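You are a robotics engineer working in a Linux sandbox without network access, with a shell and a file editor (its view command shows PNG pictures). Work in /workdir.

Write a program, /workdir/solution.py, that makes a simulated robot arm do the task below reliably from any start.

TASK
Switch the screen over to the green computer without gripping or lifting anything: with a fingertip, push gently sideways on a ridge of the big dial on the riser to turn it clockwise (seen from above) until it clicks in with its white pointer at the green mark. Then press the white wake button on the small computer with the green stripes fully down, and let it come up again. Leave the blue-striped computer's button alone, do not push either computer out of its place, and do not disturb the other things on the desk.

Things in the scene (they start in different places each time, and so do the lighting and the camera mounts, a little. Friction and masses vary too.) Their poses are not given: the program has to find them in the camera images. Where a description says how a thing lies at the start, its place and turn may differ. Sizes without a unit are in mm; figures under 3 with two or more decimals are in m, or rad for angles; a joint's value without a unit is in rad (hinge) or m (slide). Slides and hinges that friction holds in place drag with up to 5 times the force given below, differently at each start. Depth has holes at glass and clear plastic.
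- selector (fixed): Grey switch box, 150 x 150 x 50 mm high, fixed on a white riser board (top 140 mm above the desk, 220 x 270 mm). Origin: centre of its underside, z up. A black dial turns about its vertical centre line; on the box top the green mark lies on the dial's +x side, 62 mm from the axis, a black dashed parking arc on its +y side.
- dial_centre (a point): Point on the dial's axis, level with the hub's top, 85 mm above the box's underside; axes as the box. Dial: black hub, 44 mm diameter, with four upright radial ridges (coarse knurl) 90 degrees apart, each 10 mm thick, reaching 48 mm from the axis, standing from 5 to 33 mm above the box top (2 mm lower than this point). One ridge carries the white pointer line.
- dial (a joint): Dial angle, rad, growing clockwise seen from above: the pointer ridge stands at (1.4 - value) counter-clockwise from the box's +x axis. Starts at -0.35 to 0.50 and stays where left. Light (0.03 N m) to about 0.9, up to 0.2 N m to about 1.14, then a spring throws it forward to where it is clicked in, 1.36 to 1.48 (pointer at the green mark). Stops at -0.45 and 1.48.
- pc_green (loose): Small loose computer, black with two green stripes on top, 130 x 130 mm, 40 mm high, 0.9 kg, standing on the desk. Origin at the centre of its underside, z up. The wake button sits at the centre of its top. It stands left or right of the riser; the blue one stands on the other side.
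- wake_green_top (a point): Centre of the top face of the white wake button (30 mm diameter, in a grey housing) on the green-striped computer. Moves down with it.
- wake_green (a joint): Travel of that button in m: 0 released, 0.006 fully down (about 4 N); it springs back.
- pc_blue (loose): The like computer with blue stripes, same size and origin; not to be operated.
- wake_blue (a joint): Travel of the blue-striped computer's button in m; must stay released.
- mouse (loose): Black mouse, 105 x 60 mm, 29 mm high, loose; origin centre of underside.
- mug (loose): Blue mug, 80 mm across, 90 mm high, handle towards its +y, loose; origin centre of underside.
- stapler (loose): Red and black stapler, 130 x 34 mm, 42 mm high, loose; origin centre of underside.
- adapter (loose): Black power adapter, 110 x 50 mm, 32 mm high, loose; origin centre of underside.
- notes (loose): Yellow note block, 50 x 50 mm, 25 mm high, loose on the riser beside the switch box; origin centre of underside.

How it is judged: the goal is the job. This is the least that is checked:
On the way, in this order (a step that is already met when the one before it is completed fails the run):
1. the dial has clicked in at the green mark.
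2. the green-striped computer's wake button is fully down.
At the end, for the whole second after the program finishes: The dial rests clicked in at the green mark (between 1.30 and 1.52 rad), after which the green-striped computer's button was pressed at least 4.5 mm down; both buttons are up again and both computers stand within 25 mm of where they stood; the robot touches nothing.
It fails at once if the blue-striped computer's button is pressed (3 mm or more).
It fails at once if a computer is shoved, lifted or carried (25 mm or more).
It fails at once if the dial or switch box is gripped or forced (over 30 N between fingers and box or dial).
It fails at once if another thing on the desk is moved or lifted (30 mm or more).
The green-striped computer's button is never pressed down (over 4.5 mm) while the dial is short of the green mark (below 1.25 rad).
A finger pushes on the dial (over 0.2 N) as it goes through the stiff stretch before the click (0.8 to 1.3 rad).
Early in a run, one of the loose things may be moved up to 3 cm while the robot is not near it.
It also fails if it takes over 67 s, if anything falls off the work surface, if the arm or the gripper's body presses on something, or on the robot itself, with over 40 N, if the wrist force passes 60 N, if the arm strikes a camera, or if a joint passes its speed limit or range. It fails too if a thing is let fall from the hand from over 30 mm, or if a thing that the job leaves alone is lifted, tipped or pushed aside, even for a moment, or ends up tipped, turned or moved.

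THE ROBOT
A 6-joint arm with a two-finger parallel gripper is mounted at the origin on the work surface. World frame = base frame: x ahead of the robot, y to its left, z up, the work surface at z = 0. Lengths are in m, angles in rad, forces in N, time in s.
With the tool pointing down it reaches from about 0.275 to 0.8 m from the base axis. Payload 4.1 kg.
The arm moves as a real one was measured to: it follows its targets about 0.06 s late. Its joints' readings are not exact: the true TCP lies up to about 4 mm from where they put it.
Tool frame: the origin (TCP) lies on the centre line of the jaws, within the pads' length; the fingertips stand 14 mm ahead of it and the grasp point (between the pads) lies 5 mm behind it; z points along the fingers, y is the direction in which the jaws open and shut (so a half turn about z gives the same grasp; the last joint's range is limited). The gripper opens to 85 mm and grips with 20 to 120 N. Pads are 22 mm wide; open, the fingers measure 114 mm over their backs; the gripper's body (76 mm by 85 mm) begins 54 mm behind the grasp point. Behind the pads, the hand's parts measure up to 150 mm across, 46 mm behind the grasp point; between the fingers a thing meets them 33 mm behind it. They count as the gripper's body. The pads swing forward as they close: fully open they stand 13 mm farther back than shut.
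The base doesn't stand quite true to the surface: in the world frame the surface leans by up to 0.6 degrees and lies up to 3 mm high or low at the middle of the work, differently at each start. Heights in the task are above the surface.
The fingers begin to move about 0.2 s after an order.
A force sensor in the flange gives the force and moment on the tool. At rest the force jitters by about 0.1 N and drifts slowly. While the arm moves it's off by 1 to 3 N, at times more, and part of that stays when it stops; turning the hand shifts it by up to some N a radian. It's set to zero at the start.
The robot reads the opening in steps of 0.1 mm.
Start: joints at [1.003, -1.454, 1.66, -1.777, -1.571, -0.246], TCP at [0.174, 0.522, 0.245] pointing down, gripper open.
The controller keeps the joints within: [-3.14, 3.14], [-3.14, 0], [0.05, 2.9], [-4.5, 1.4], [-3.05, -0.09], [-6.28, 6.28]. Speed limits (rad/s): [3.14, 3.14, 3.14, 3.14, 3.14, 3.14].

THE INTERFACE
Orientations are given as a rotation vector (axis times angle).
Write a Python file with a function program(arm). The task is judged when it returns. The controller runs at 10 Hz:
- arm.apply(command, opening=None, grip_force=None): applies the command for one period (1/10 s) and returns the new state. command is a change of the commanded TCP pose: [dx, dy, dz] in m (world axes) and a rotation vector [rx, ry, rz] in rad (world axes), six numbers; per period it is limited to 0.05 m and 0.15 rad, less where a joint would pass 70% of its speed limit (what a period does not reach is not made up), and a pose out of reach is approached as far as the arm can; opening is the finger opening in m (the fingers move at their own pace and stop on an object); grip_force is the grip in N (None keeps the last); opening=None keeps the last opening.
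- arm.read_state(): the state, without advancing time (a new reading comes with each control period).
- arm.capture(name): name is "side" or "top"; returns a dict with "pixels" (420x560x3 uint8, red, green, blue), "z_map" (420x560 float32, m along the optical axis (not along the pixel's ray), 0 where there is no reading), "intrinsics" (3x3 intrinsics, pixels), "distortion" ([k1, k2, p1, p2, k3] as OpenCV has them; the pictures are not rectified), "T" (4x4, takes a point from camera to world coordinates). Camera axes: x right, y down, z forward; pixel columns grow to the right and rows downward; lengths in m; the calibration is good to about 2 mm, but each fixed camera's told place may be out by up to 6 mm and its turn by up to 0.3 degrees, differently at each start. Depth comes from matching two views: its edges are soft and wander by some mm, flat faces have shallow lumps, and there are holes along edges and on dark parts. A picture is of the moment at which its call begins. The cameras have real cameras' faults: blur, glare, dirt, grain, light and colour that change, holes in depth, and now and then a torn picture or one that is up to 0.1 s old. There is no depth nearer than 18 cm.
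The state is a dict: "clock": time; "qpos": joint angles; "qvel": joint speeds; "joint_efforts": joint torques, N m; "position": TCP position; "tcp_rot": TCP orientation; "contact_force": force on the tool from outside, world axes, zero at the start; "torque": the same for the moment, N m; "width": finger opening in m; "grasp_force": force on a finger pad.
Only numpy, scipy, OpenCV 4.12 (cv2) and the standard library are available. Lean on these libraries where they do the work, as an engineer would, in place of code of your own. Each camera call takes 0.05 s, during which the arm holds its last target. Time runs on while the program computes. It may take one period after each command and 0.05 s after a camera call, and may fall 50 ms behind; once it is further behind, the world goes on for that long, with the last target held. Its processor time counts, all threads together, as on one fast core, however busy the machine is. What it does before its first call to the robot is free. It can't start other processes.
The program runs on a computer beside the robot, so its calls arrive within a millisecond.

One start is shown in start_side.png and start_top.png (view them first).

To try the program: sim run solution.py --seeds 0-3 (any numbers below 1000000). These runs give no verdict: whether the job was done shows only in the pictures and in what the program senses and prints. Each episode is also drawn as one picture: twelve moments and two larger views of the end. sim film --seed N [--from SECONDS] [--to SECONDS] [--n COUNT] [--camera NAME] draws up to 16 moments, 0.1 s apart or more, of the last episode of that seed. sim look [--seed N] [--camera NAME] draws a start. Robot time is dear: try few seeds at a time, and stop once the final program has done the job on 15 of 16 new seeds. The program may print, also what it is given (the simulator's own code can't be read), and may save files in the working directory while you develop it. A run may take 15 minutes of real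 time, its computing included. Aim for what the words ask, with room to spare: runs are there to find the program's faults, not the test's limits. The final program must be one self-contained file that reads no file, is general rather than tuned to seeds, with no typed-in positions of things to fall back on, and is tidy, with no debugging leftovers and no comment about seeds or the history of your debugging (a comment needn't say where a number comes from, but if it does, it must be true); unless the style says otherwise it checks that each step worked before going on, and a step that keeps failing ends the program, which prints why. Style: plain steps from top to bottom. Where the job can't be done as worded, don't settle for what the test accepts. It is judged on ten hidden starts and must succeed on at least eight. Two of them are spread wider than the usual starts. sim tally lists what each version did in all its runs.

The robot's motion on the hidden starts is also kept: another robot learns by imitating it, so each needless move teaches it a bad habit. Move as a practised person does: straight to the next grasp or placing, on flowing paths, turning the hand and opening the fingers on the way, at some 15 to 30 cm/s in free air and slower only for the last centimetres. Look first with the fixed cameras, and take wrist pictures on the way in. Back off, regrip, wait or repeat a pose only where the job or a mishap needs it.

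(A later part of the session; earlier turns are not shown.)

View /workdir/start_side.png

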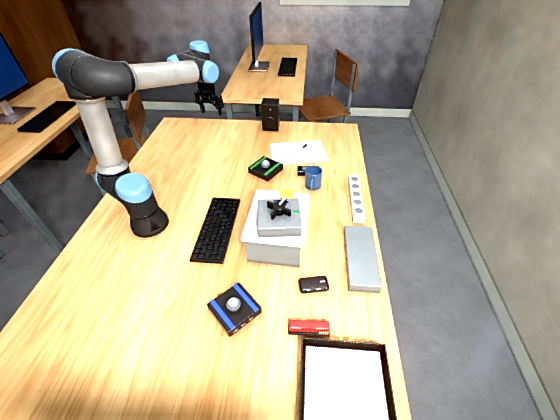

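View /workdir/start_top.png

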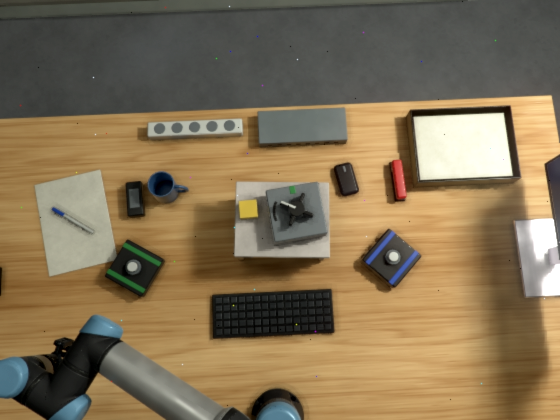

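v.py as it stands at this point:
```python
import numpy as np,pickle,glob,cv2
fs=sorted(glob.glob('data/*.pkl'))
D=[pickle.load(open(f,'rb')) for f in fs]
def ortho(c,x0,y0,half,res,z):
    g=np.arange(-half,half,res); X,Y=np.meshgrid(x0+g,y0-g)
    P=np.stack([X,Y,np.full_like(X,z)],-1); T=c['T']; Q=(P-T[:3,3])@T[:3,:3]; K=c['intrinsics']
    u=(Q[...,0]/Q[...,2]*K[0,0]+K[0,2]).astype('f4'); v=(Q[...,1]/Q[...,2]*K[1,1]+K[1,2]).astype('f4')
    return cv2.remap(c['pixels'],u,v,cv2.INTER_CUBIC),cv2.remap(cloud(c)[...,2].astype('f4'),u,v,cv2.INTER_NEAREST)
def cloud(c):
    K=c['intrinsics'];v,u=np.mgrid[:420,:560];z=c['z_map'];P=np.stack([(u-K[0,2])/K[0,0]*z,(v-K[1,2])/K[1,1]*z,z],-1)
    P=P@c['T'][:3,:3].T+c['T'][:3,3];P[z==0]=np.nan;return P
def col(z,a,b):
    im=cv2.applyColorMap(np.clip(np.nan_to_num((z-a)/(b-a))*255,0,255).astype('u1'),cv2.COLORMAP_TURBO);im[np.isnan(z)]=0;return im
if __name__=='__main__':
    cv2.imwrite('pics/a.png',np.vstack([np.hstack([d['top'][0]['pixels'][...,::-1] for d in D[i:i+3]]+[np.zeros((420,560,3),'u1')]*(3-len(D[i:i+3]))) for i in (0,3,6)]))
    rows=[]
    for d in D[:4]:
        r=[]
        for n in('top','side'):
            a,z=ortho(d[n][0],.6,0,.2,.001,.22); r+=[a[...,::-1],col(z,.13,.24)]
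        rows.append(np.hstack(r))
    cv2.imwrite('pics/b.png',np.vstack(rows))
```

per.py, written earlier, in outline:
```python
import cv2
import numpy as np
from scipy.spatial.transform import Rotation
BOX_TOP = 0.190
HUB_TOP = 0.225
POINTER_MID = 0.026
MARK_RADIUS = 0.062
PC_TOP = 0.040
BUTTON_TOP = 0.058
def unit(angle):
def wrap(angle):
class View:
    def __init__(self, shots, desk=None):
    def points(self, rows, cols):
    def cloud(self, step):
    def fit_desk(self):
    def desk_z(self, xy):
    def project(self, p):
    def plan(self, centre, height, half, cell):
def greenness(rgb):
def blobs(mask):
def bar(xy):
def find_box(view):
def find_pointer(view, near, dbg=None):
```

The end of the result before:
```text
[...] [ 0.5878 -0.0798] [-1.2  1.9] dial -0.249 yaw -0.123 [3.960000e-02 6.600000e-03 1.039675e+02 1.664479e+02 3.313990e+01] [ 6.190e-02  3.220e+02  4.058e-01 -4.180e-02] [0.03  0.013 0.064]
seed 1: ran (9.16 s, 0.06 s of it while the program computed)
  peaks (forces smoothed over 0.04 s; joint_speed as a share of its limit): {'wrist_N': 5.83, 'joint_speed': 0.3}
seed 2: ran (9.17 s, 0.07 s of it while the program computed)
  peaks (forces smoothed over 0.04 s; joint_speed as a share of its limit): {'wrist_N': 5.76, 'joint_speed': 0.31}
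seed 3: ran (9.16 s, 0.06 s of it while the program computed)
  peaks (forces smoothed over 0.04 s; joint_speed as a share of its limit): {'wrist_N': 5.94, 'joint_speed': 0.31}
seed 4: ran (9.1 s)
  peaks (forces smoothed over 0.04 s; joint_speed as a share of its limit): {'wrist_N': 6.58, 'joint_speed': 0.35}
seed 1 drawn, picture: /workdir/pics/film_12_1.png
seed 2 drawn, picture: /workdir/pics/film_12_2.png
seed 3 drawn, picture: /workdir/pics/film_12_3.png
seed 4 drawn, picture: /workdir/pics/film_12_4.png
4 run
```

```bash
cd /workdir; cat > v3.py <<'E'
from v import *
E=[pickle.load(open(f,'rb')) for f in sorted(glob.glob('data2/*.pkl'))]
if __name__=='__main__':
    rows=[]
    for e in E:
        L=[l for l in e['log'] if 'top' in l]
        rows.append(np.hstack([L[i]['top']['pixels'][...,::-1] for i in (6,7,12)]))
    cv2.imwrite('pics/a.png',np.vstack(rows))
    np.set_printoptions(precision=4,suppress=True,linewidth=200)
    for l in E[0]['log']: print(round(l['s']['clock'],2),l['cmd'],l['s']['position'],l['s']['contact_force'].round(2),l['s']['width'],'top' in l)
E
python3 v3.py
```

View /workdir/pics/a.png

View /workdir/pics/film_12_2.png

```text
0.4 [0.1754 0.5192 0.2456] [0.1746 0.5206 0.2454] [-0.24  0.12 -0.31] 0.085359 False
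0.5 [0.1799 0.512  0.2465] [0.1774 0.5161 0.2459] [-0.82 -0.51 -0.2 ] 0.085359 False
0.6 [0.1869 0.5003 0.2479] [0.1829 0.507  0.247 ] [-0.69  1.2  -0.1 ] 0.07326 False
0.7 [0.1964 0.4848 0.2497] [0.191  0.4937 0.2487] [ 0.    0.78 -0.02] 0.059052 False
0.8 [0.208  0.4657 0.252 ] [0.2014 0.4766 0.2507] [-0.4   0.87 -1.44] 0.043956 False
0.9 [0.2214 0.4435 0.2547] [0.2139 0.4563 0.2532] [ 0.11  1.68 -1.02] 0.028194 False
1.0 [0.2365 0.4187 0.2577] [0.2281 0.4329 0.256 ] [-0.34  0.8  -0.74] 0.012321 False
1.1 [0.253  0.3915 0.2609] [0.2439 0.4071 0.2591] [ 0.49  0.7  -0.72] 0.000222 False
1.2 [0.2706 0.3625 0.2644] [0.2609 0.3792 0.2625] [-0.17  0.15 -0.83] 0.0 False
1.3 [0.2891 0.3321 0.2681] [0.2789 0.3496 0.2661] [-0.24 -0.17 -0.35] 0.0 False
1.4 [0.3082 0.3006 0.2719] [0.2977 0.3187 0.2698] [ 0.12 -0.14 -0.81] 0.0 False
1.5 [0.3277 0.2685 0.2757] [0.317  0.2871 0.2736] [-0.95  0.31 -1.47] 0.0 False
1.6 [0.3474 0.2361 0.2796] [0.3365 0.2549 0.2774] [-0.67 -0.65  1.39] 0.0 False
1.7 [0.3669 0.204  0.2834] [0.3561 0.2227 0.2813] [0.52 0.44 1.21] 0.0 False
1.8 [0.386  0.1725 0.2872] [0.3754 0.1909 0.2851] [ 0.17 -0.15 -0.53] 0.0 True
2.0 [0.4045 0.1421 0.2909] [0.3943 0.1593 0.2889] [-1.64  2.43  0.42] 0.0 False
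2.1 [0.4221 0.1131 0.2944] [0.4122 0.1302 0.2925] [-1.49  0.04  0.12] 0.0 False
2.2 [0.4386 0.0859 0.2976] [0.4294 0.1018 0.2958] [-0.18  0.87 -0.54] 0.0 False
2.3 [0.4537 0.0611 0.3006] [0.4452 0.0755 0.2989] [ 1.14 -0.2  -0.46] 0.0 False
2.4 [0.4671 0.0389 0.3033] [0.4596 0.0517 0.3018] [-0.3  -0.32  1.44] 0.0 True
2.6 [0.4787 0.0198 0.3056] [0.4723 0.0306 0.3044] [-0.75  1.52 -1.29] 0.0 False
2.7 [0.4882 0.0043 0.3074] [0.4828 0.0134 0.3064] [ 0.23  0.43 -1.54] 0.0 False
2.8 [ 0.4952 -0.0074  0.3088] [ 0.4912 -0.0007  0.308 ] [-0.   -0.73 -0.85] 0.0 True
3.0 [ 0.4996 -0.0146  0.3097] [ 0.4972 -0.0106  0.3092] [-0.97  0.5  -0.65] 0.0 False
3.1 [ 0.5012 -0.0172  0.31  ] [ 0.5003 -0.0157  0.3098] [-0.74 -0.43 -0.43] 0.0 False
3.2 [ 0.5012 -0.0172  0.307 ] [ 0.5013 -0.0172  0.3087] [ 0.04  0.02 -0.  ] 0.0 False
3.3 [ 0.5012 -0.0172  0.2996] [ 0.5013 -0.0172  0.304 ] [ 0.19 -0.36  0.18] 0.0 True
3.5 [ 0.5012 -0.0172  0.29  ] [ 0.5014 -0.0172  0.2956] [-0.22 -0.52  0.73] 0.0 False
3.6 [ 0.5012 -0.0172  0.2804] [ 0.5012 -0.0172  0.286 ] [-0.56 -0.02  0.25] 0.0 True
3.8 [ 0.5012 -0.0172  0.273 ] [ 0.5013 -0.0172  0.2773] [0.29 0.31 0.54] 0.0 False
3.9 [ 0.5012 -0.0172  0.27  ] [ 0.5011 -0.0172  0.2717] [ 0.1  -0.12  0.05] 0.0 True
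4.1 [ 0.5012 -0.0172  0.27  ] [ 0.5012 -0.0172  0.27  ] [-0.25  0.22  0.2 ] 0.0 False
4.2 [ 0.5012 -0.0172  0.27  ] [ 0.5012 -0.0172  0.27  ] [ 0.13 -0.14  0.26] 0.0 False
4.3 [ 0.5012 -0.0172  0.27  ] [ 0.5012 -0.0172  0.27  ] [0.   0.22 0.38] 0.0 True
4.5 [ 0.4998 -0.0114  0.27  ] [ 0.5006 -0.0147  0.27  ] [-0.22 -0.61 -0.12] 0.0 False
4.6 [0.4959 0.0049 0.27  ] [ 0.4982 -0.0045  0.2698] [ 0.33 -0.87  0.11] 0.0 False
4.7 [0.4898 0.03   0.27  ] [0.4935 0.0155 0.2699] [ 0.7  -0.51  0.78] 0.0 False
4.8 [0.482  0.0623 0.27  ] [0.4868 0.0438 0.27  ] [ 0.21 -0.59 -2.28] 0.0 False
4.9 [0.4729 0.1003 0.27  ] [0.4786 0.0786 0.27  ] [-0.29  0.07 -1.12] 0.0 True
5.1 [0.4627 0.1424 0.27  ] [0.469  0.1188 0.2699] [ 0.73 -4.2  -0.6 ] 0.0 False
5.2 [0.452  0.1868 0.27  ] [0.4589 0.1611 0.27  ] [-0.18 -1.28 -0.65] 0.0 False
5.3 [0.4411 0.232  0.27  ] [0.4481 0.206  0.2701] [ 1.03 -0.7  -1.28] 0.0 False
5.4 [0.4304 0.2765 0.27  ] [0.4372 0.251  0.2702] [0.62 0.11 0.51] 0.0 False
5.5 [0.4203 0.3185 0.27  ] [0.4266 0.2944 0.2701] [-0.06 -0.79 -0.85] 0.0 True
5.7 [0.4111 0.3565 0.27  ] [0.4167 0.3352 0.2701] [ 0.15 -1.33  0.74] 0.0 False
5.8 [0.4034 0.3889 0.27  ] [0.4083 0.37   0.2702] [-0.23 -0.41 -0.88] 0.0 False
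5.9 [0.3973 0.414  0.27  ] [0.401  0.3995 0.2701] [-1.44  0.49 -0.33] 0.0 False
6.0 [0.3934 0.4302 0.27  ] [0.3956 0.421  0.27  ] [-1.24 -0.03 -0.87] 0.0 False
6.1 [0.392 0.436 0.27 ] [0.3927 0.4327 0.2699] [ 0.1  -0.36 -0.36] 0.0 False
6.2 [0.392  0.436  0.2655] [0.392  0.4361 0.2681] [-0.1  -0.64  0.47] 0.0 False
6.3 [0.392  0.436  0.2534] [0.3921 0.4362 0.2605] [-0.25 -0.11  0.95] 0.0 False
6.4 [0.392  0.436  0.2354] [0.3922 0.4362 0.2459] [ 0.6   0.75 -0.39] 0.0 True
6.6 [0.392  0.436  0.2137] [0.3925 0.4364 0.2265] [0.37 0.09 3.19] 0.0 False
6.7 [0.392 0.436 0.19 ] [0.3922 0.4362 0.2038] [-0.15  0.92 -0.07] 0.0 False
6.8 [0.392  0.436  0.1663] [0.3922 0.4361 0.1799] [ 0.32 -0.3  -0.55] 0.0 True
7.0 [0.392  0.436  0.1446] [0.3925 0.4364 0.1573] [ 0.85 -0.09  1.85] 0.0 False
7.1 [0.392  0.436  0.1266] [0.3921 0.436  0.137 ] [ 0.69  0.3  -0.55] 0.0 False
7.2 [0.392  0.436  0.1145] [0.3919 0.4359 0.1213] [ 0.01 -0.29 -0.41] 0.0 True
7.4 [0.392 0.436 0.11 ] [0.3921 0.436  0.1125] [-0.26 -0.11  0.02] 0.0 False
7.5 [0.392 0.436 0.11 ] [0.3919 0.4359 0.1099] [ 0.11 -0.3  -0.37] 0.0 False
7.6 [0.392 0.436 0.11 ] [0.392 0.436 0.11 ] [-0.15 -0.37  0.12] 0.0 False
7.7 [0.392 0.436 0.11 ] [0.3921 0.436  0.11  ] [-0.13 -0.35 -0.07] 0.0 True
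```

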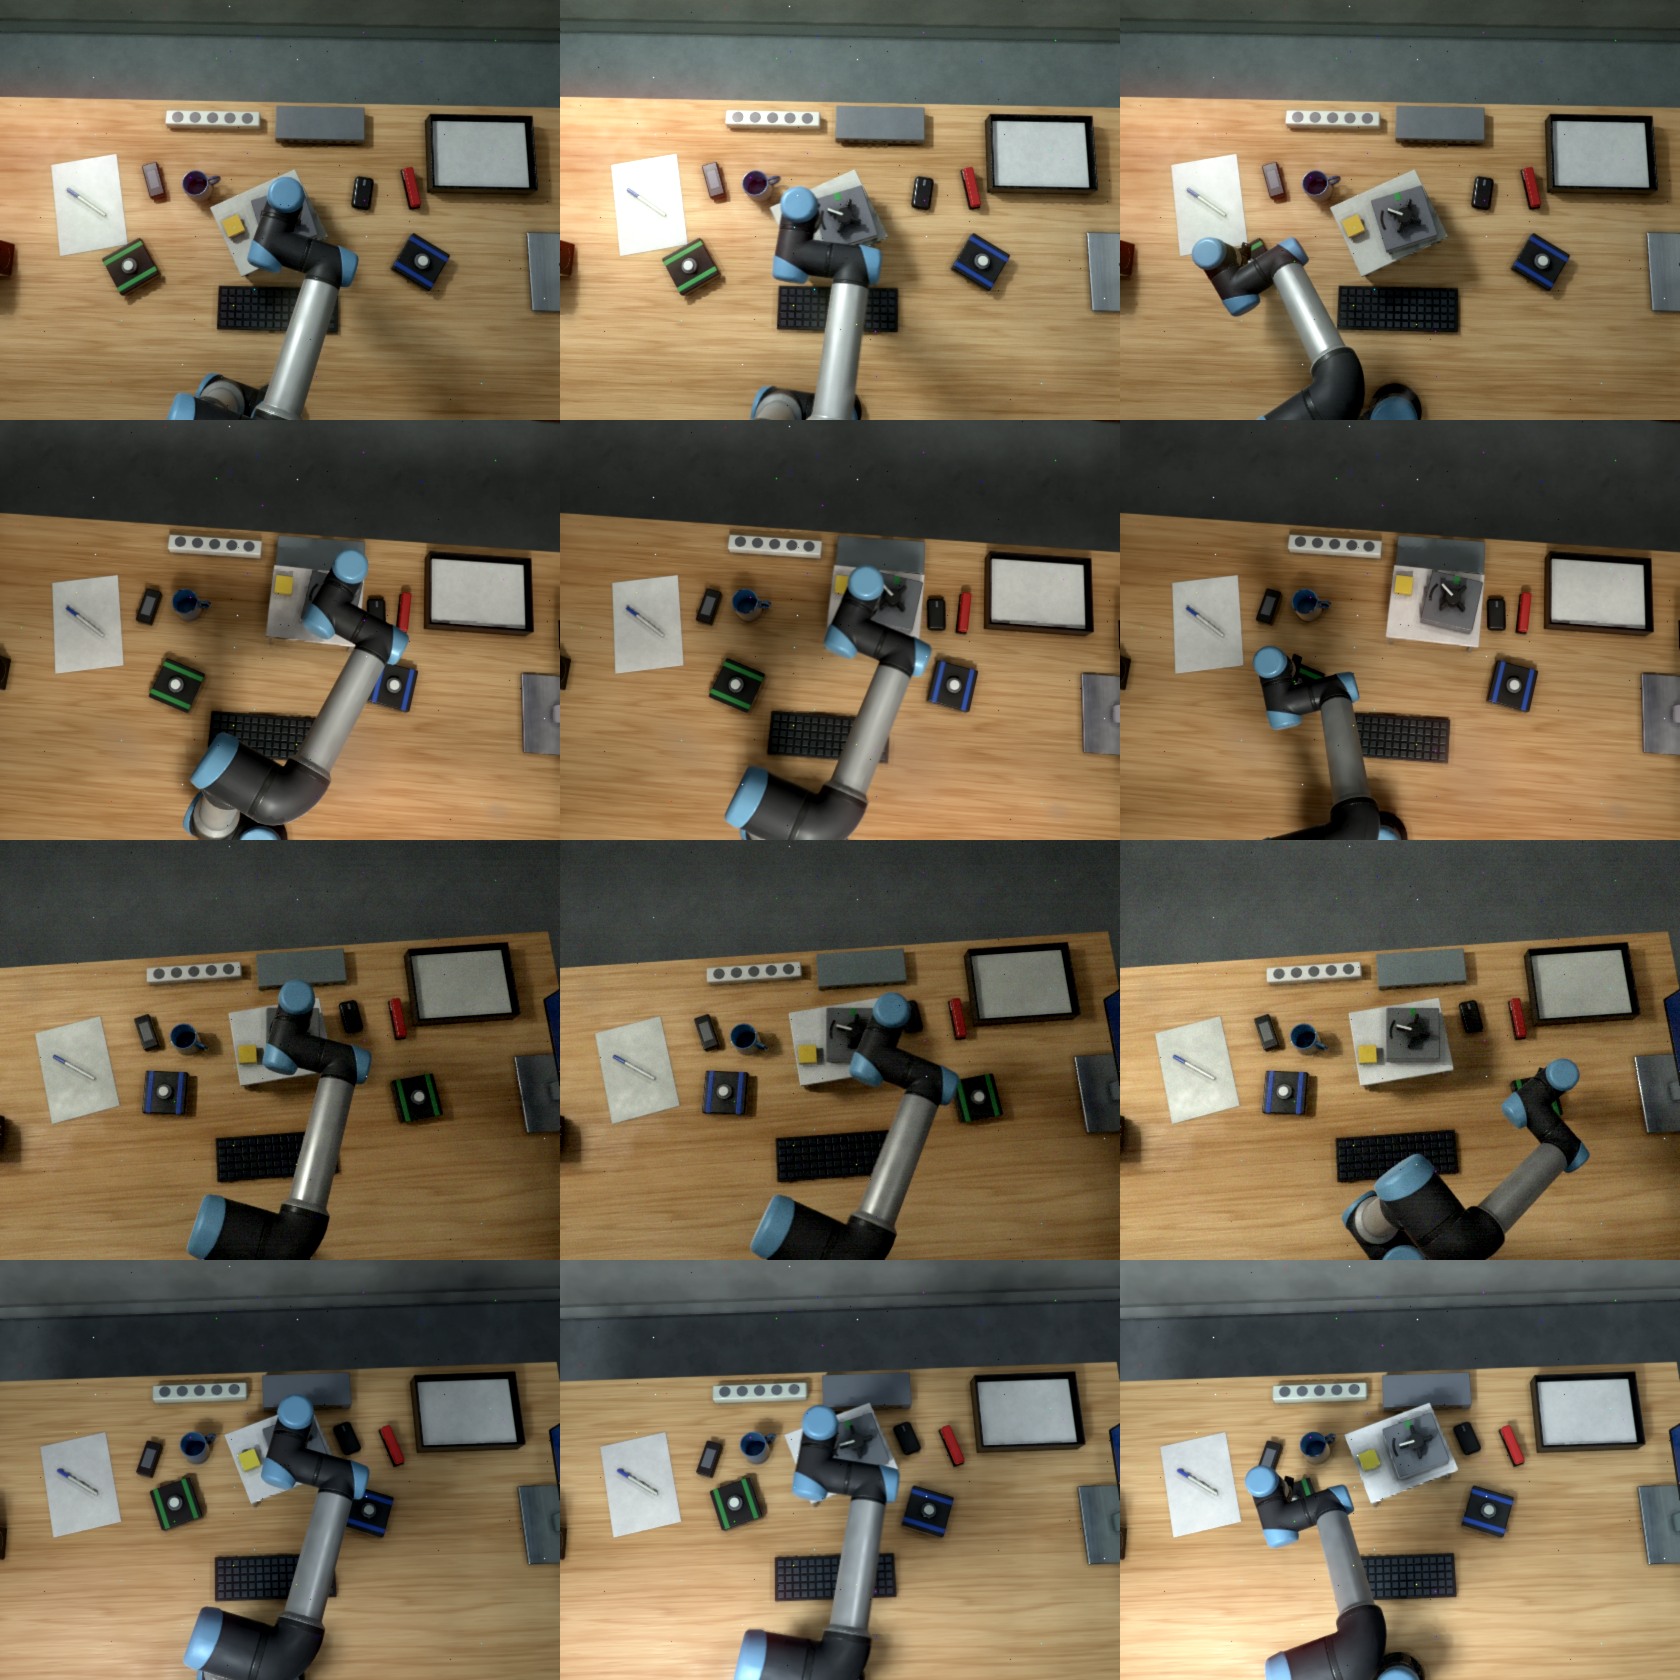

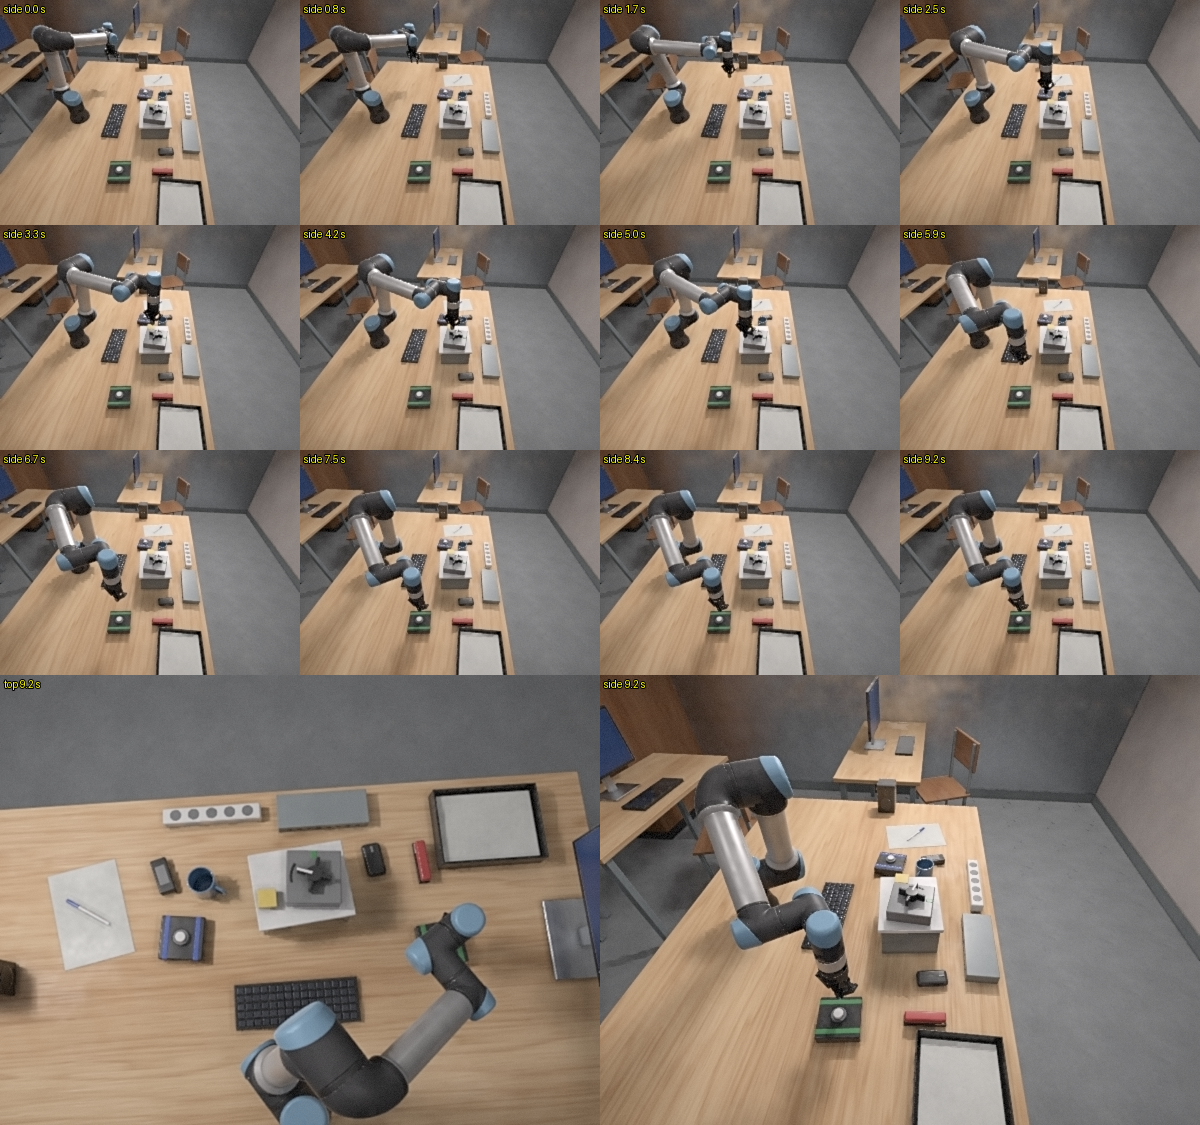

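```bash
cd /workdir; cat > t2.py <<'E'
from v3 import E
from per import *
np.set_printoptions(precision=1,suppress=True,linewidth=200)
R=[]
for e in E:
    v0=View(e['first']['top']); print('desk',v0.desk*1e3, 1e3*v0.desk_z(np.array([.55,0])))
    row=[]
    for l in e['log']:
        if 'top' not in l: continue
        v=View([l['top']],np.zeros(3));tcp=l['s']['position']
        L=.34
        rgb,xy=v.plan(tcp[:2],tcp[2]+L,.07,.001)
        b=(rgb[...,2]-rgb[...,0])/(rgb[...,2]+rgb[...,0]+20)
        b=cv2.GaussianBlur(b,(0,0),1.)
        r=np.linalg.norm(xy-tcp[:2],axis=2);core=np.median(b[r<.02])
        m=cv2.morphologyEx((b>core*.5).astype('u1'),cv2.MORPH_OPEN,cv2.getStructuringElement(cv2.MORPH_ELLIPSE,(15,15)))
        m=blobs(m)[0];c=xy[m].mean(0)
        uv=v.project(np.r_[c,tcp[2]+L]).round().astype(int)
        p=v.points(*np.mgrid[uv[1]-7:uv[1]+8,uv[0]-7:uv[0]+8]);z=np.median(p[:,2])
        o=v.T[:3,3];q=o+(np.r_[c,tcp[2]+L]-o)*(z-o[2])/(tcp[2]+L-o[2])
        print(round(l['s']['clock'],1),tcp*1e3,(q-tcp)*1e3,'rad',round(np.sqrt(m.sum()/np.pi),1),round(core,2),len(p),round(p[:,2].std()*1e3,1))
        im=rgb[...,::-1].astype('u1').copy();im[(cv2.dilate(m.astype('u1'),None)>0)&~m]=(0,0,255);row.append(im)
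    R.append(np.hstack(row))
cv2.imwrite('pics/a.png',np.vstack(R))
E
python3 t2.py
```

View /workdir/pics/a.png

```text
desk [9.1 0.1 1.9] 6.871335016921486
1.8 [375.4 190.9 285.1] [ -4.1 -10.6 322.2] rad 36.4 0.24 225 2.1
2.4 [459.6  51.7 301.8] [ -5.9  -6.7 321.8] rad 37.1 0.25 225 2.4
2.8 [491.2  -0.7 308. ] [ -7.3  -4.9 322.1] rad 37.1 0.27 223 2.3
3.3 [501.3 -17.2 304. ] [ -7.4  -4.  321.7] rad 36.9 0.28 225 2.3
3.6 [501.2 -17.2 286. ] [ -7.   -4.2 321.7] rad 37.0 0.28 224 2.0
3.9 [501.1 -17.2 271.7] [ -6.6  -4.4 320.7] rad 37.3 0.27 225 2.1
4.3 [501.2 -17.2 270. ] [ -6.5  -4.3 320.2] rad 37.3 0.27 224 2.4
4.9 [478.6  78.6 270. ] [ -6.4  -7.4 321.8] rad 36.8 0.24 224 2.2
5.5 [426.6 294.4 270.1] [ -3.1 -10.2 320.4] rad 35.8 0.19 225 2.2
6.4 [392.2 436.2 245.9] [ -0.8 -12.6 317.9] rad 35.4 0.19 222 2.2
6.8 [392.2 436.1 179.9] [ -0.7 -13.1 320.2] rad 35.5 0.19 225 2.4
7.2 [391.9 435.9 121.3] [ -0.8 -14.1 323.7] rad 35.7 0.19 225 2.5
7.7 [392.1 436.  110. ] [ -0.7 -12.8 320.2] rad 35.6 0.19 225 3.1
desk [-6.  -1.8 -2. ] -5.323087636890245
1.8 [462.5 107.4 285.3] [ -9.1  -4.5 305.8] rad 36.9 0.25 224 2.7
2.4 [583.1 -67.1 301.9] [-10.4  -1.8 306.3] rad 37.9 0.24 225 2.3
2.8 [ 628.5 -132.7  308. ] [-11.3   0.1 306.7] rad 38.3 0.23 224 2.7
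3.3 [ 642.9 -153.4  304. ] [-11.2   0.8 305.9] rad 37.6 0.23 223 2.3
3.6 [ 642.8 -153.3  286. ] [-12.1   1.1 308.8] rad 37.7 0.24 224 2.2
3.9 [ 642.7 -153.2  271.6] [-11.4   0.8 307.3] rad 37.8 0.24 222 2.2
4.3 [ 642.8 -153.3  270. ] [-11.7   0.9 307.7] rad 37.8 0.23 224 2.3
4.9 [598.2 -60.  270. ] [-10.4  -3.3 306.9] rad 38.0 0.23 224 2.3
5.5 [496.9 150.5 270.1] [  5.4   6.7 305.5] rad 44.9 0.24 218 6.5
6.4 [430.3 288.1 245.8] [ -6.5  -7.5 306.3] rad 37.2 0.24 225 2.3
6.8 [430.2 288.1 179.9] [ -6.7  -7.7 306.4] rad 37.1 0.24 224 2.3
7.2 [429.9 287.9 121.3] [ -6.9  -7.9 308.2] rad 37.3 0.24 222 2.3
7.7 [430. 288. 110.] [ -6.8  -7.7 306.6] rad 37.3 0.25 224 2.8
desk [4.6 6.6 5. ] 7.504486553783961
1.9 [431.9 159.3 285.2] [  0.1  -3.7 321.3] rad 37.4 0.24 225 2.2
2.5 [539.7   6.7 301.8] [ -3.1  -0.4 322.5] rad 36.8 0.26 225 2.3
2.9 [580.3 -50.8 308. ] [ -3.2   1.5 323.3] rad 37.3 0.26 225 2.3
3.4 [593.2 -68.9 304. ] [ -3.1   1.7 323.9] rad 37.5 0.27 224 2.0
3.7 [593.1 -68.8 286. ] [ -2.2   1.4 321.9] rad 37.4 0.26 225 2.1
4.0 [593.  -68.8 271.7] [ -2.3   1.4 322.8] rad 37.2 0.28 225 2.5
4.4 [593.1 -68.8 270. ] [ -2.5   1.4 322.5] rad 37.4 0.26 225 2.2
5.0 [ 559.7 -139.2  270. ] [ -3.4   2.8 322.1] rad 37.7 0.27 225 2.0
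5.6 [ 484. -298.  270.] [  1.3  34.5 321.8] rad 42.0 -0.11 225 2.6
6.5 [ 434.2 -402.2  246. ] [  0.3  10.3 320. ] rad 37.0 0.27 225 2.9
6.9 [ 434.1 -402.2  179.9] [  0.8   9.5 318.3] rad 36.9 0.28 223 2.7
7.3 [ 433.9 -401.9  121.3] [  0.9   9.9 320.5] rad 36.9 0.26 224 2.7
7.8 [ 434. -402.  110.] [  0.9   9.7 320. ] rad 36.8 0.25 224 2.8
desk [-7.9  4.9  4.6] 0.2801415757143974
1.9 [445.2 164.5 285.2] [-10.3   4.2 313.4] rad 37.9 0.28 224 2.1
2.5 [558.7  14.1 301.8] [-12.8   6.1 311.9] rad 38.1 0.29 225 2.2
2.9 [601.4 -42.6 308. ] [-13.2   7.8 314.7] rad 39.3 0.29 224 2.4
3.4 [614.9 -60.4 304. ] [-13.8   8.1 317.8] rad 39.9 0.3 224 2.1
3.7 [614.9 -60.3 286. ] [-13.    8.3 314.3] rad 39.7 0.29 224 1.9
4.0 [614.7 -60.3 271.6] [-13.2   8.  314.1] rad 40.0 0.31 223 2.8
4.4 [614.8 -60.3 270. ] [-13.    8.2 313.7] rad 39.8 0.31 225 2.2
5.0 [593.3  16.6 270. ] [-12.6   5.1 311.3] rad 38.2 0.29 223 2.4
5.6 [544.4 190.2 270.1] [ -9.4  -3.6 312.3] rad 41.6 0.29 222 2.2
6.5 [512.2 304.1 245.9] [-10.5   0.1 313.5] rad 37.9 0.28 223 2.2
6.9 [512.2 304.1 179.9] [-10.   -0.1 313.5] rad 37.9 0.29 224 2.3
7.3 [511.9 304.  121.3] [ -9.7   0.5 314. ] rad 38.0 0.28 223 2.7
7.8 [512. 304. 110.] [ -9.5   1.1 312.8] rad 37.8 0.27 224 3.7
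```

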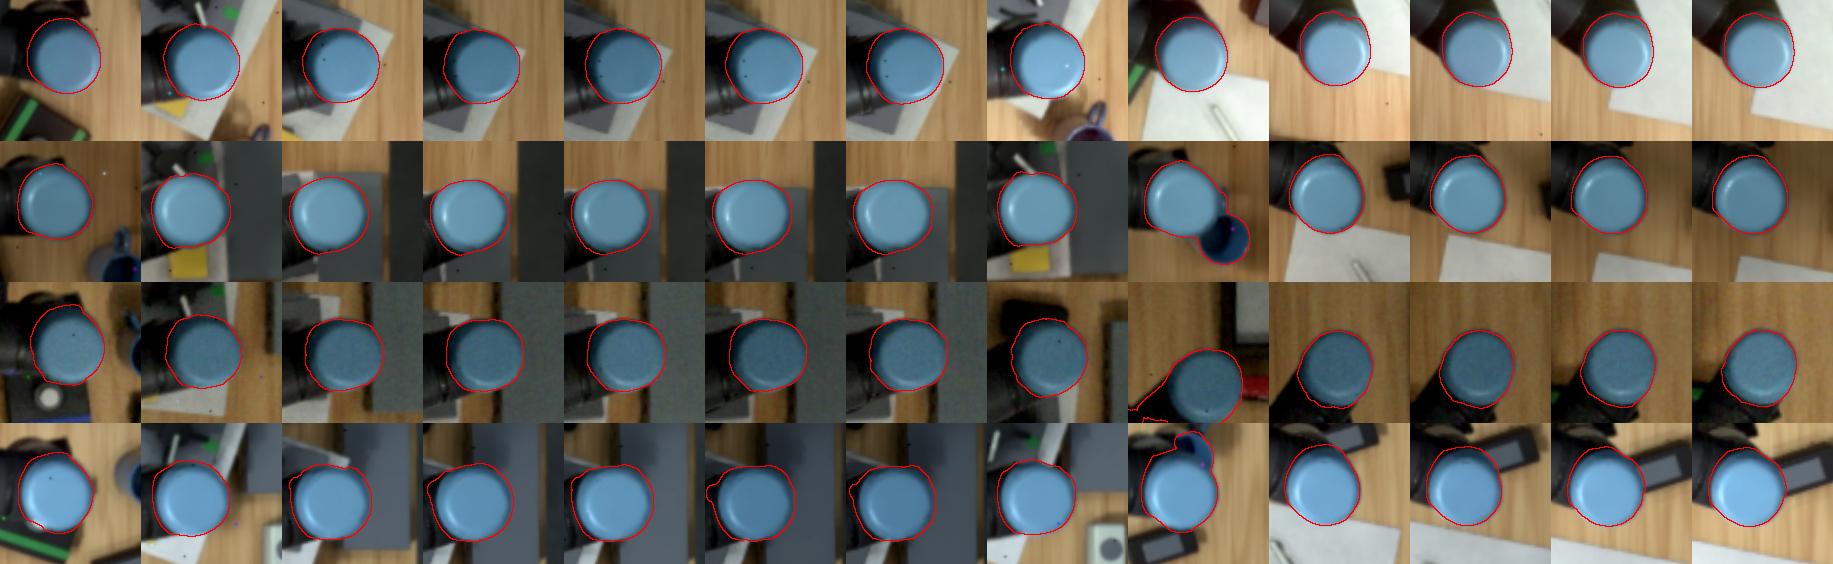

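```bash
cd /workdir; cat > solution.py <<'E'
"""Turn the selector dial to the green mark with a fingertip, then wake the green computer.

Things are located with the top camera. The camera is mounted some millimetres off its
told pose, so on the way in the program also finds the blue cap on the wrist, which lies
on the tool axis, and corrects its aim by how far the cap is seen from where the arm puts it.
"""
import cv2
import numpy as np
from scipy.optimize import least_squares
from scipy.spatial import cKDTree
from scipy.spatial.transform import Rotation

cv2.setNumThreads(1)

# Shapes of the things (m, rad); heights are above the desk.
BOX_TOP = 0.190
HUB_TOP = 0.225
RIDGE_HALF = 0.005
POINTER_MID = 0.026        # axis to the middle of the white line
MARK_RADIUS = 0.062
DIAL_AT_MARK = 1.40
DIAL_STIFF = 0.90          # where the stiff stretch begins
PC_TOP = 0.040
BUTTON_TOP = 0.058
BUTTON_RADIUS = 0.015
BUTTON_TRAVEL = 0.006

# Shape of the robot.
TIP = 0.014                # TCP to the fingertips
PAD_HALF = 0.011
CAP_TOP = 0.3135           # TCP to the top of the blue wrist cap
CAP_OUTLINE = 0.022        # the cap's outline is centred this far below its top
CAP_RADIUS = 0.038

# Motion.
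PERIOD = 0.1
SPEED = 0.28
ACCEL = 0.6
PUSH_RADIUS = 0.040        # where along the ridge the fingertip pushes
PUSH_HEIGHT = BOX_TOP + 0.016
PUSH_GAP = 0.009           # between fingertip and ridge on the way down
PUSH_UNTIL = 1.33          # dial angle: past the click, short of the stop
CLEAR_HEIGHT = HUB_TOP + 0.050
BUMP_FORCE = 10.0
PUSH_LIMIT = 18.0
PRESS_FORCE = 8.0
TRIES = 3


class Failed(Exception):
    """A step keeps failing; the message says why."""


def unit(angle):
    return np.array([np.cos(angle), np.sin(angle)])


def heading(vector):
    return np.arctan2(vector[1], vector[0])


def wrap(angle, period=2 * np.pi):
    return (angle + period / 2) % period - period / 2


# ---------------------------------------------------------------- seeing

class View:
    """Pictures from one camera, in the world frame as that camera has it."""

    def __init__(self, shots, desk=None):
        self.rgb = shots[0]["pixels"].astype(np.float32)
        if len(shots) > 1:
            self.rgb = np.median([s["pixels"] for s in shots], axis=0).astype(np.float32)
        self.depth = shots[-1]["z_map"]
        self.K, self.distortion, self.T = (
            np.asarray(shots[0][key], float) for key in ("intrinsics", "distortion", "T"))
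        self.desk = self.fit_desk() if desk is None else desk

    def cloud(self, step=1, window=(slice(None), slice(None))):
        """Points and colours of every step-th pixel in the window that has depth."""
        rows, cols = (a[window][::step, ::step] for a in np.indices(self.depth.shape))
        valid = self.depth[rows, cols] > 0
        rows, cols = rows[valid], cols[valid]
        if not len(rows):
            return np.empty((0, 3)), np.empty((0, 3))
        pixels = np.c_[cols, rows].astype(np.float32)[:, None]
        rays = cv2.undistortPoints(pixels, self.K, self.distortion)[:, 0]
        points = np.c_[rays, np.ones(len(rays))] * self.depth[rows, cols, None]
        return points @ self.T[:3, :3].T + self.T[:3, 3], self.rgb[rows, cols]

    def fit_desk(self):
        points, _ = self.cloud(4)
        points = points[(abs(points[:, 2]) < 0.03) & (np.hypot(*points[:, :2].T) < 0.9)]
        terms = np.c_[points[:, :2], np.ones(len(points))]
        plane = np.array([0, 0, np.median(points[:, 2])])
        for band in (0.015, 0.008, 0.005, 0.005):
            on = abs(terms @ plane - points[:, 2]) < band
            plane = np.linalg.lstsq(terms[on], points[on, 2], rcond=None)[0]
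        return plane

    def desk_z(self, xy):
        return xy @ self.desk[:2] + self.desk[2]

    def project(self, points):
        local = (points - self.T[:3, 3]) @ self.T[:3, :3]
        x, y = local[..., 0] / local[..., 2], local[..., 1] / local[..., 2]
        k1, k2, p1, p2, k3 = self.distortion
        r2 = x * x + y * y
        gain = 1 + r2 * (k1 + r2 * (k2 + r2 * k3)) + 2 * p1 * y + 2 * p2 * x
        bent = np.stack([x * gain + p2 * r2, y * gain + p1 * r2], -1)
        return (bent * np.diag(self.K)[:2] + self.K[:2, 2]).astype(np.float32)

    def plan(self, centre, height, half):
        """The picture laid on a level plane, one cell a millimetre, and the cells' places."""
        steps = np.arange(-round(half * 1000), round(half * 1000) + 1) / 1000
        xy = np.stack(np.meshgrid(steps, steps), -1) + centre
        pixels = self.project(np.dstack([xy, np.full(xy.shape[:2], self.desk_z(centre) + height)]))
        return cv2.remap(self.rgb, pixels, None, cv2.INTER_LINEAR), xy


def greenness(rgb):
    return (rgb[..., 1] - np.maximum(rgb[..., 0], rgb[..., 2])) / (rgb[..., 1] + 20)


def largest_blob(mask):
    count, labels, stats, _ = cv2.connectedComponentsWithStats(mask.astype(np.uint8))
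    return labels == 1 + np.argmax(stats[1:, cv2.CC_STAT_AREA]) if count > 1 else mask


def blob_shape(xy):
    """Centre, long direction, length and width of the bar that has the points' moments."""
    spread, axes = np.linalg.eigh(np.cov(xy.T))
    width, length = np.sqrt(12 * abs(spread))
    return xy.mean(0), axes[:, 1], length, width


def cluster_centre(xy, radius):
    """Middle of the outline of the densest cluster of points, or None if there are few."""
    if len(xy) < 15:
        return None
    centre = xy[np.argmax(cKDTree(xy).query_ball_point(xy, radius, return_length=True))]
    for _ in range(3):
        near = xy[np.linalg.norm(xy - centre, axis=1) < 1.1 * radius]
        centre = np.array(cv2.minAreaRect(near.astype(np.float32))[0])
    return centre


def find_pointer(view, near):
    """The dial's axis (within a centimetre of near) and its pointer's heading, or None."""
    rgb, xy = view.plan(near, HUB_TOP, 0.066)
    grey = cv2.GaussianBlur(rgb.min(2), (0, 0), 1.0)

    # Search for a bright line that leaves a dark hub, on cells of two millimetres.
    coarse, inner = grey[::2, ::2], xy[12:-12:2, 12:-12:2] - near
    matches = []
    for angle in np.radians(np.arange(0, 360, 10)):
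        along, across = inner @ unit(angle) - POINTER_MID, inner @ unit(angle + np.pi / 2)
        line = (abs(along) < 0.021) & (abs(across) < 0.004)
        rim = ((abs(along) < 0.027) & (abs(across) < 0.009) | (np.hypot(*inner.T).T < 0.02)) & ~line
        kernel = (line / line.sum() - rim / rim.sum()).astype(np.float32)
        _, score, _, (col, row) = cv2.minMaxLoc(cv2.matchTemplate(coarse, kernel, cv2.TM_CCORR))
        matches.append((score, angle, near + 0.002 * np.array([col, row]) - 0.012))
    _, angle, axis = max(matches, key=lambda match: match[0])

    # Measure that line.
    for _ in range(2):
        along = abs((xy - axis) @ unit(angle) - POINTER_MID)
        across = abs((xy - axis) @ unit(angle + np.pi / 2))
        window = (along < 0.028) & (across < 0.008)
        white = np.median(grey[(along < 0.018) & (across < 0.002)])
        dark = np.median(grey[window & (across > 0.006)])
        line = largest_blob(window & (grey > 0.6 * white + 0.4 * dark))
        if white < 1.3 * dark or line.sum() < 100:
            return None
        middle, direction, length, width = blob_shape(xy[line])
        angle += wrap(heading(direction) - angle, np.pi)
        axis = middle - POINTER_MID * unit(angle)
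        if np.linalg.norm(axis - near) > 0.018:
            return None
    return (axis, angle) if 0.035 < length < 0.049 and width < 0.010 else None


def find_mark(view, axis):
    """Heading of the green mark from the dial's axis, or None."""
    rgb, xy = view.plan(axis, BOX_TOP, 0.08)
    green = cv2.GaussianBlur(greenness(rgb), (0, 0), 1.5)
    ring = abs(np.linalg.norm(xy - axis, axis=2) - MARK_RADIUS) < 0.016
    peak, grey = np.sort(green[ring])[-100], np.median(green[ring])
    if peak - grey < 0.08:
        return None
    mark = xy[largest_blob(ring & (green > (peak + grey) / 2))].mean(0) - axis
    return heading(mark) if abs(np.linalg.norm(mark) - MARK_RADIUS) < 0.006 else None


def find_dial(view):
    """The dial's axis, the mark's heading and the dial's angle, or None."""
    points, _ = view.cloud(2)
    height = points[:, 2] - view.desk_z(points[:, :2])
    reach = np.hypot(*points[:, :2].T)
    on_box = (height > BOX_TOP - 0.015) & (height < HUB_TOP + 0.01) & (reach > 0.25) & (reach < 0.9)
    box = cluster_centre(points[on_box, :2], 0.105)
    pointer = None if box is None else find_pointer(view, box)
    mark = None if pointer is None else find_mark(view, pointer[0])
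    if mark is None:
        return None
    return pointer[0], mark, DIAL_AT_MARK - wrap(pointer[1] - mark)


def find_button(view):
    """Centre of the white button between the green stripes, or None if it is not in plain view."""
    points, colours = view.cloud(2)
    height = points[:, 2] - view.desk_z(points[:, :2])
    stripes = (abs(height - PC_TOP) < 0.015) & (greenness(colours) > 0.12) & (np.hypot(*points[:, :2].T) < 0.9)
    near = cluster_centre(points[stripes, :2], 0.13)
    if near is None:
        return None
    rgb, xy = view.plan(near, BUTTON_TOP, 0.09)
    grey = cv2.GaussianBlur(rgb.min(2), (0, 0), 1.0)

    # Search for a bright disc on a dark ground, then measure it.
    radius = np.linalg.norm(xy[54:-54, 54:-54] - near, axis=2)
    disc, ground = radius < BUTTON_RADIUS, (radius > 0.024) & (radius < 0.036)
    kernel = (disc / disc.sum() - ground / ground.sum()).astype(np.float32)
    col, row = cv2.minMaxLoc(cv2.matchTemplate(grey, kernel, cv2.TM_CCOEFF_NORMED))[3]
    radius = np.linalg.norm(xy - xy[row + 36, col + 36], axis=2)
    white = np.median(grey[radius < 0.010])
    dark = np.median(grey[(radius > 0.024) & (radius < 0.036)])
    button = largest_blob((radius < 0.03) & (grey > 0.7 * white + 0.3 * dark))
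    if white < 1.3 * dark + 10 or button.sum() < 300:
        return None
    centre, _, length, width = blob_shape(xy[button])
    return centre if 0.020 < width and length < 0.036 and length < 1.35 * width else None


def cap_offset(view, tcp):
    """How far the camera sees the wrist cap from where the arm puts it, or None."""
    col, row = view.project(tcp + [0, 0, CAP_TOP]).round().astype(int)
    points, _ = view.cloud(1, np.s_[max(row - 14, 0):row + 15, max(col - 14, 0):col + 15])
    top = points[abs(points[:, 2] - tcp[2] - CAP_TOP) < 0.025, 2]
    if len(top) < 200:
        return None
    rise = np.percentile(top, 60) - tcp[2] - CAP_TOP
    outline_z = tcp[2] + CAP_TOP + rise - CAP_OUTLINE
    rgb, xy = view.plan(tcp[:2], outline_z - view.desk_z(tcp[:2]), 0.065)
    blue = cv2.GaussianBlur((rgb[..., 2] - rgb[..., 0]) / (rgb[..., 2] + rgb[..., 0] + 20), (0, 0), 1.0)
    core = np.median(blue[np.linalg.norm(xy - tcp[:2], axis=2) < 0.02])
    if core < 0.05:
        return None
    cap = largest_blob(blue > 0.6 * core).astype(np.uint8)
    edge = max(cv2.findContours(cap, cv2.RETR_EXTERNAL, cv2.CHAIN_APPROX_NONE)[0], key=len)[::2, 0]
    edge = xy[edge[:, 1], edge[:, 0]] - tcp[:2]
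    fit = least_squares(lambda centre: np.linalg.norm(edge - centre, axis=1) - CAP_RADIUS,
                        np.median(edge, axis=0), loss="cauchy", f_scale=0.002, x_scale=0.01)
    return np.r_[fit.x, rise] if np.mean(abs(fit.fun) < 0.004) > 0.6 else None


def agreed(offsets):
    """The mean of the readings that another reading confirms, or None."""
    confirmed = [a for a in offsets if sum(np.linalg.norm(a - b) < 0.004 for b in offsets) > 1]
    return np.mean(confirmed, axis=0) if confirmed else None
E
cat > t3.py <<'E'
from v import D
from v3 import E
from solution import *
import time
np.set_printoptions(precision=1,suppress=True,linewidth=200)
f=lambda x:None if x is None else x*1e3
for d in D:
    v=View(d['top']);s=View(d['side']);t=time.process_time();r=find_dial(v);t1=time.process_time();b=find_button(v);t2=time.process_time()
    print(r[0]*1e3,round(r[1],3),round(r[2],3),f(b),f(find_button(s)),[f(find_button(View([k],s.desk))) for k in d['side']],round(t1-t,3),round(t2-t1,3))
for e in E:
    v0=View(e['first']['top']);s0=View(e['first']['side']);r=find_dial(v0);print(r,f(find_button(v0)),f(find_button(s0)))
    for l in e['log']:
        if 'top' not in l: continue
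        t=time.process_time();v=View([l['top']],v0.desk);tcp=l['s']['position'];o=cap_offset(v,tcp);t=time.process_time()-t
        t1=time.process_time();p=find_pointer(v,r[0]);t1=time.process_time()-t1
        print(' ',round(l['s']['clock'],1),tcp*1e3,f(o),round(t,3),round(t1,3),p and (f(p[0]-r[0]),round(1.4-p[1]+r[1],3)),f(find_button(v)),f(find_button(View([l['side']],s0.desk))))
E
python3 t3.py
```

```text
[531.3 -17.2] 0.3 0.473 [405.2 438.3] [408.5 446.9] [array([408.5, 446.9]), array([408.5, 446.7]), array([408.4, 446.9])] 0.047 0.019
[644.8 -60.6] 0.303 -0.104 [514.1 304.4] [520.2 294.7] [array([520.2, 294.6]), array([520.2, 294.7]), array([520.2, 294.6])] 0.045 0.019
[ 676. -122.] 0.046 -0.247 [ 386.5 -385. ] [ 380.7 -385.1] [array([ 380.5, -385.1]), array([ 380.7, -385.1]), array([ 380.7, -385. ])] 0.046 0.018
[622.9 -68.6] -0.098 0.082 [ 436.6 -432.3] [ 435.8 -430.3] [array([ 435.8, -430.3]), array([ 435.9, -430.3]), array([ 435.8, -430.3])] 0.044 0.02
[ 673.  -153.2] -0.172 0.453 [418.8 289. ] None [None, None, None] 0.045 0.019
[564.6  95.4] -0.083 -0.125 [ 386.1 -289.3] [ 386.6 -288.6] [array([ 386.7, -288.6]), array([ 386.6, -288.8]), array([ 386.7, -288.5])] 0.045 0.018
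[602.5  76. ] -0.259 -0.207 [407.1 367.8] None [None, None, None] 0.044 0.019
[587.8 -79.9] -0.122 -0.249 [ 304.2 -324.7] [ 306.7 -315.2] [array([ 306.7, -315.3]), array([ 306.7, -315.2]), array([ 306.9, -315. ])] 0.043 0.019
(array([ 0.5, -0. ]), np.float64(0.2987679967703379), np.float64(0.4745601379326856)) [405.3 438.3] [408.4 446.9]
  1.8 [375.4 190.9 285.1] [-1.  -6.3  8.2] 0.008 0.026 (array([-0. , -0.3]), np.float64(0.473)) [405.2 438.2] [408.5 446.8]
  2.4 [459.6  51.7 301.8] [-0.9 -5.5  7.2] 0.006 0.026 None [405.2 438.4] None
  2.8 [491.2  -0.7 308. ] [-1.6 -4.6  8.1] 0.005 0.025 None [405.1 438.3] None
  3.3 [501.3 -17.2 304. ] [-1.4 -4.5  7.5] 0.007 0.025 None [405.2 438.2] None
  3.6 [501.2 -17.2 286. ] [-1.2 -4.6  7.3] 0.006 0.025 None [405.1 438.3] None
  3.9 [501.1 -17.2 271.7] [-1.  -4.7  6.8] 0.005 0.024 None [405.2 438.3] None
  4.3 [501.2 -17.2 270. ] [-1.1 -4.5  6.9] 0.006 0.024 None [405.1 438.3] None
  4.9 [478.6  78.6 270. ] [-0.9 -5.8  7.5] 0.006 0.026 (array([0.2, 0. ]), np.float64(0.471)) [405.2 438.4] None
  5.5 [426.6 294.4 270.1] [-0.5 -3.   6.8] 0.007 0.025 (array([-0.1, -0.2]), np.float64(0.477)) None [408.5 446.8]
  6.4 [392.2 436.2 245.9] [ 0.2 -3.6  5.5] 0.007 0.026 (array([-0.1, -0.1]), np.float64(0.475)) None [408.5 447.5]
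  6.8 [392.2 436.1 179.9] [ 0.3 -4.   6.6] 0.008 0.026 (array([-0. , -0.2]), np.float64(0.477)) None [408.6 447.3]
  7.2 [391.9 435.9 121.3] [ 4.2 -6.3  9.3] 0.006 0.025 (array([-0. , -0.1]), np.float64(0.477)) None [408.6 447.5]
  7.7 [392.1 436.  110. ] [ 3.9 -5.3  6.3] 0.007 0.026 (array([-0.1, -0.2]), np.float64(0.476)) None [408.5 447.5]
(array([ 0.7, -0.2]), np.float64(-0.1699407972707518), np.float64(0.4517026219994409)) [418.7 288.8] None
  1.8 [462.5 107.4 285.3] [-4.2 -2.  -7.7] 0.005 0.025 (array([0. , 0.3]), np.float64(0.458)) [418.8 289.3] None
  2.4 [583.1 -67.1 301.9] [-3.8 -3.  -6.8] 0.006 0.025 None [418.6 289.1] None
  2.8 [ 628.5 -132.7  308. ] [-3.3 -2.3 -6.5] 0.007 0.025 None [418.4 289. ] [415.5 290.4]
  3.3 [ 642.9 -153.4  304. ] [-2.9 -1.8 -7.9] 0.006 0.025 None [418.6 289. ] [415.4 290. ]
  3.6 [ 642.8 -153.3  286. ] [-3.8 -1.5 -5.7] 0.006 0.025 None [418.7 288.9] [415.  290.2]
  3.9 [ 642.7 -153.2  271.6] [-3.5 -1.7 -6.3] 0.006 0.024 None [418.6 288.9] [415.2 290. ]
  4.3 [ 642.8 -153.3  270. ] [-3.6 -1.6 -6.4] 0.006 0.026 None [418.6 289. ] [415.1 290.3]
  4.9 [598.2 -60.  270. ] [-3.5 -4.4 -7. ] 0.006 0.027 None [418.5 289.2] None
  5.5 [496.9 150.5 270.1] None 0.009 0.027 (array([0. , 0.3]), np.float64(0.458)) [419.2 289.1] None
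  6.4 [430.3 288.1 245.8] [-2.8 -1.1 -6.6] 0.006 0.027 (array([0.4, 0.4]), np.float64(0.456)) None None
  6.8 [430.2 288.1 179.9] [-3.2 -1.4 -7.4] 0.006 0.027 (array([0. , 0.3]), np.float64(0.458)) None None
  7.2 [429.9 287.9 121.3] [-3.3 -2.  -6.2] 0.006 0.027 (array([-0.2, -0. ]), np.float64(0.453)) None None
  7.7 [430. 288. 110.] [-3.3 -1.6 -7.8] 0.006 0.028 (array([-0. ,  0.3]), np.float64(0.459)) None None
(array([ 0.6, -0.1]), np.float64(-0.09170050534813196), np.float64(0.08644148113083583)) [ 436.6 -432.3] [ 435.8 -430.3]
  1.9 [431.9 159.3 285.2] [4.3 0.1 7.8] 0.006 0.025 (array([-0. , -0.2]), np.float64(0.084)) [ 436.7 -432.4] [ 435.9 -430.3]
  2.5 [539.7   6.7 301.8] [ 3.5 -0.2  8.7] 0.006 0.026 None [ 436.7 -432.8] [ 435.8 -430.7]
  2.9 [580.3 -50.8 308. ] [4.5 0.2 9. ] 0.006 0.026 None [ 436.3 -432.4] [ 435.9 -430.4]
  3.4 [593.2 -68.9 304. ] [4.9 0.1 9.5] 0.006 0.025 None [ 436.5 -432.4] [ 435.9 -430.4]
  3.7 [593.1 -68.8 286. ] [ 5.3 -0.1  8.3] 0.006 0.026 None [ 436.4 -432.2] [ 435.8 -430.4]
  4.0 [593.  -68.8 271.7] [ 5.2 -0.   9.3] 0.006 0.025 None [ 436.6 -432.3] [ 435.8 -430.4]
  4.4 [593.1 -68.8 270. ] [5.2 0.1 8.4] 0.006 0.024 None [ 436.6 -432.5] [ 435.8 -430.4]
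  5.0 [ 559.7 -139.2  270. ] [ 3.8 -0.3  7.8] 0.006 0.025 (array([0.2, 0.4]), np.float64(0.089)) [ 436.5 -432.5] [ 435.9 -430.4]
  5.6 [ 484. -298.  270.] [15.6 26.3  7.6] 0.006 0.026 (array([-0.1,  0. ]), np.float64(0.089)) None [ 435.8 -430.4]
  6.5 [ 434.2 -402.2  246. ] [4.2 2.1 6.1] 0.006 0.026 (array([-0. ,  0.1]), np.float64(0.088)) [508.6 322.8] [ 435.9 -430.4]
  6.9 [ 434.1 -402.2  179.9] [4.4 1.9 4.5] 0.006 0.027 (array([-0.,  0.]), np.float64(0.088)) [508.4 322.7] [ 435.9 -430.3]
  7.3 [ 433.9 -401.9  121.3] [4.5 2.3 5.7] 0.006 0.026 (array([ 0., -0.]), np.float64(0.087)) None [ 435.8 -430.3]
  7.8 [ 434. -402.  110.] [4.4 2.1 5.2] 0.006 0.026 (array([-0.1, -0.3]), np.float64(0.087)) None [ 436.4 -429.7]
(array([ 0.6, -0.1]), np.float64(0.30004459567327324), np.float64(-0.1088798908858215)) [514.  304.4] [520.2 294.7]
  1.9 [445.2 164.5 285.2] [-6.   7.8 -0. ] 0.007 0.027 (array([ 0.7, -2.9]), np.float64(-0.103)) None [519.9 295.3]
  2.5 [558.7  14.1 301.8] [-5.9  7.  -1.5] 0.006 0.025 (array([ 0.2, -0.1]), np.float64(-0.109)) [513.6 304.6] None
  2.9 [601.4 -42.6 308. ] [-6.3  7.9  0.3] 0.007 0.025 None [513.7 304.6] [520.1 294.8]
  3.4 [614.9 -60.4 304. ] [-5.7  7.8  3.8] 0.011 0.026 None [513.6 304.6] [520.2 295.1]
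  3.7 [614.9 -60.3 286. ] [-5.8  8.3  0.6] 0.008 0.024 None [513.6 304.5] [519.5 294.8]
  4.0 [614.7 -60.3 271.6] [-6.2  8.1  0.6] 0.009 0.024 None [513.8 304.5] None
  4.4 [614.8 -60.3 270. ] [-6.1  8.2  0.2] 0.008 0.025 None [513.7 304.5] None
  5.0 [593.3  16.6 270. ] [-5.5  5.8 -1.9] 0.006 0.026 (array([ 0.7, -2.7]), np.float64(-0.114)) [513.7 304.5] [520.  295.1]
  5.6 [544.4 190.2 270.1] None 0.01 0.026 (array([ 0. , -0.3]), np.float64(-0.106)) None [520.  295.2]
  6.5 [512.2 304.1 245.9] [-5.   6.9  0.2] 0.006 0.026 (array([ 0.7, -2.9]), np.float64(-0.107)) None [520.1 295.1]
  6.9 [512.2 304.1 179.9] [-5.1  5.8  0.2] 0.006 0.026 (array([ 0.7, -3. ]), np.float64(-0.109)) None [520.  295.2]
  7.3 [511.9 304.  121.3] [-4.7  6.8 -0. ] 0.006 0.026 (array([ 0.2, -0.7]), np.float64(-0.111)) None [520.  295.2]
  7.8 [512. 304. 110.] [-4.8  7.  -0.4] 0.006 0.027 (array([ 0. , -0.3]), np.float64(-0.109)) None [519.9 295.1]
```

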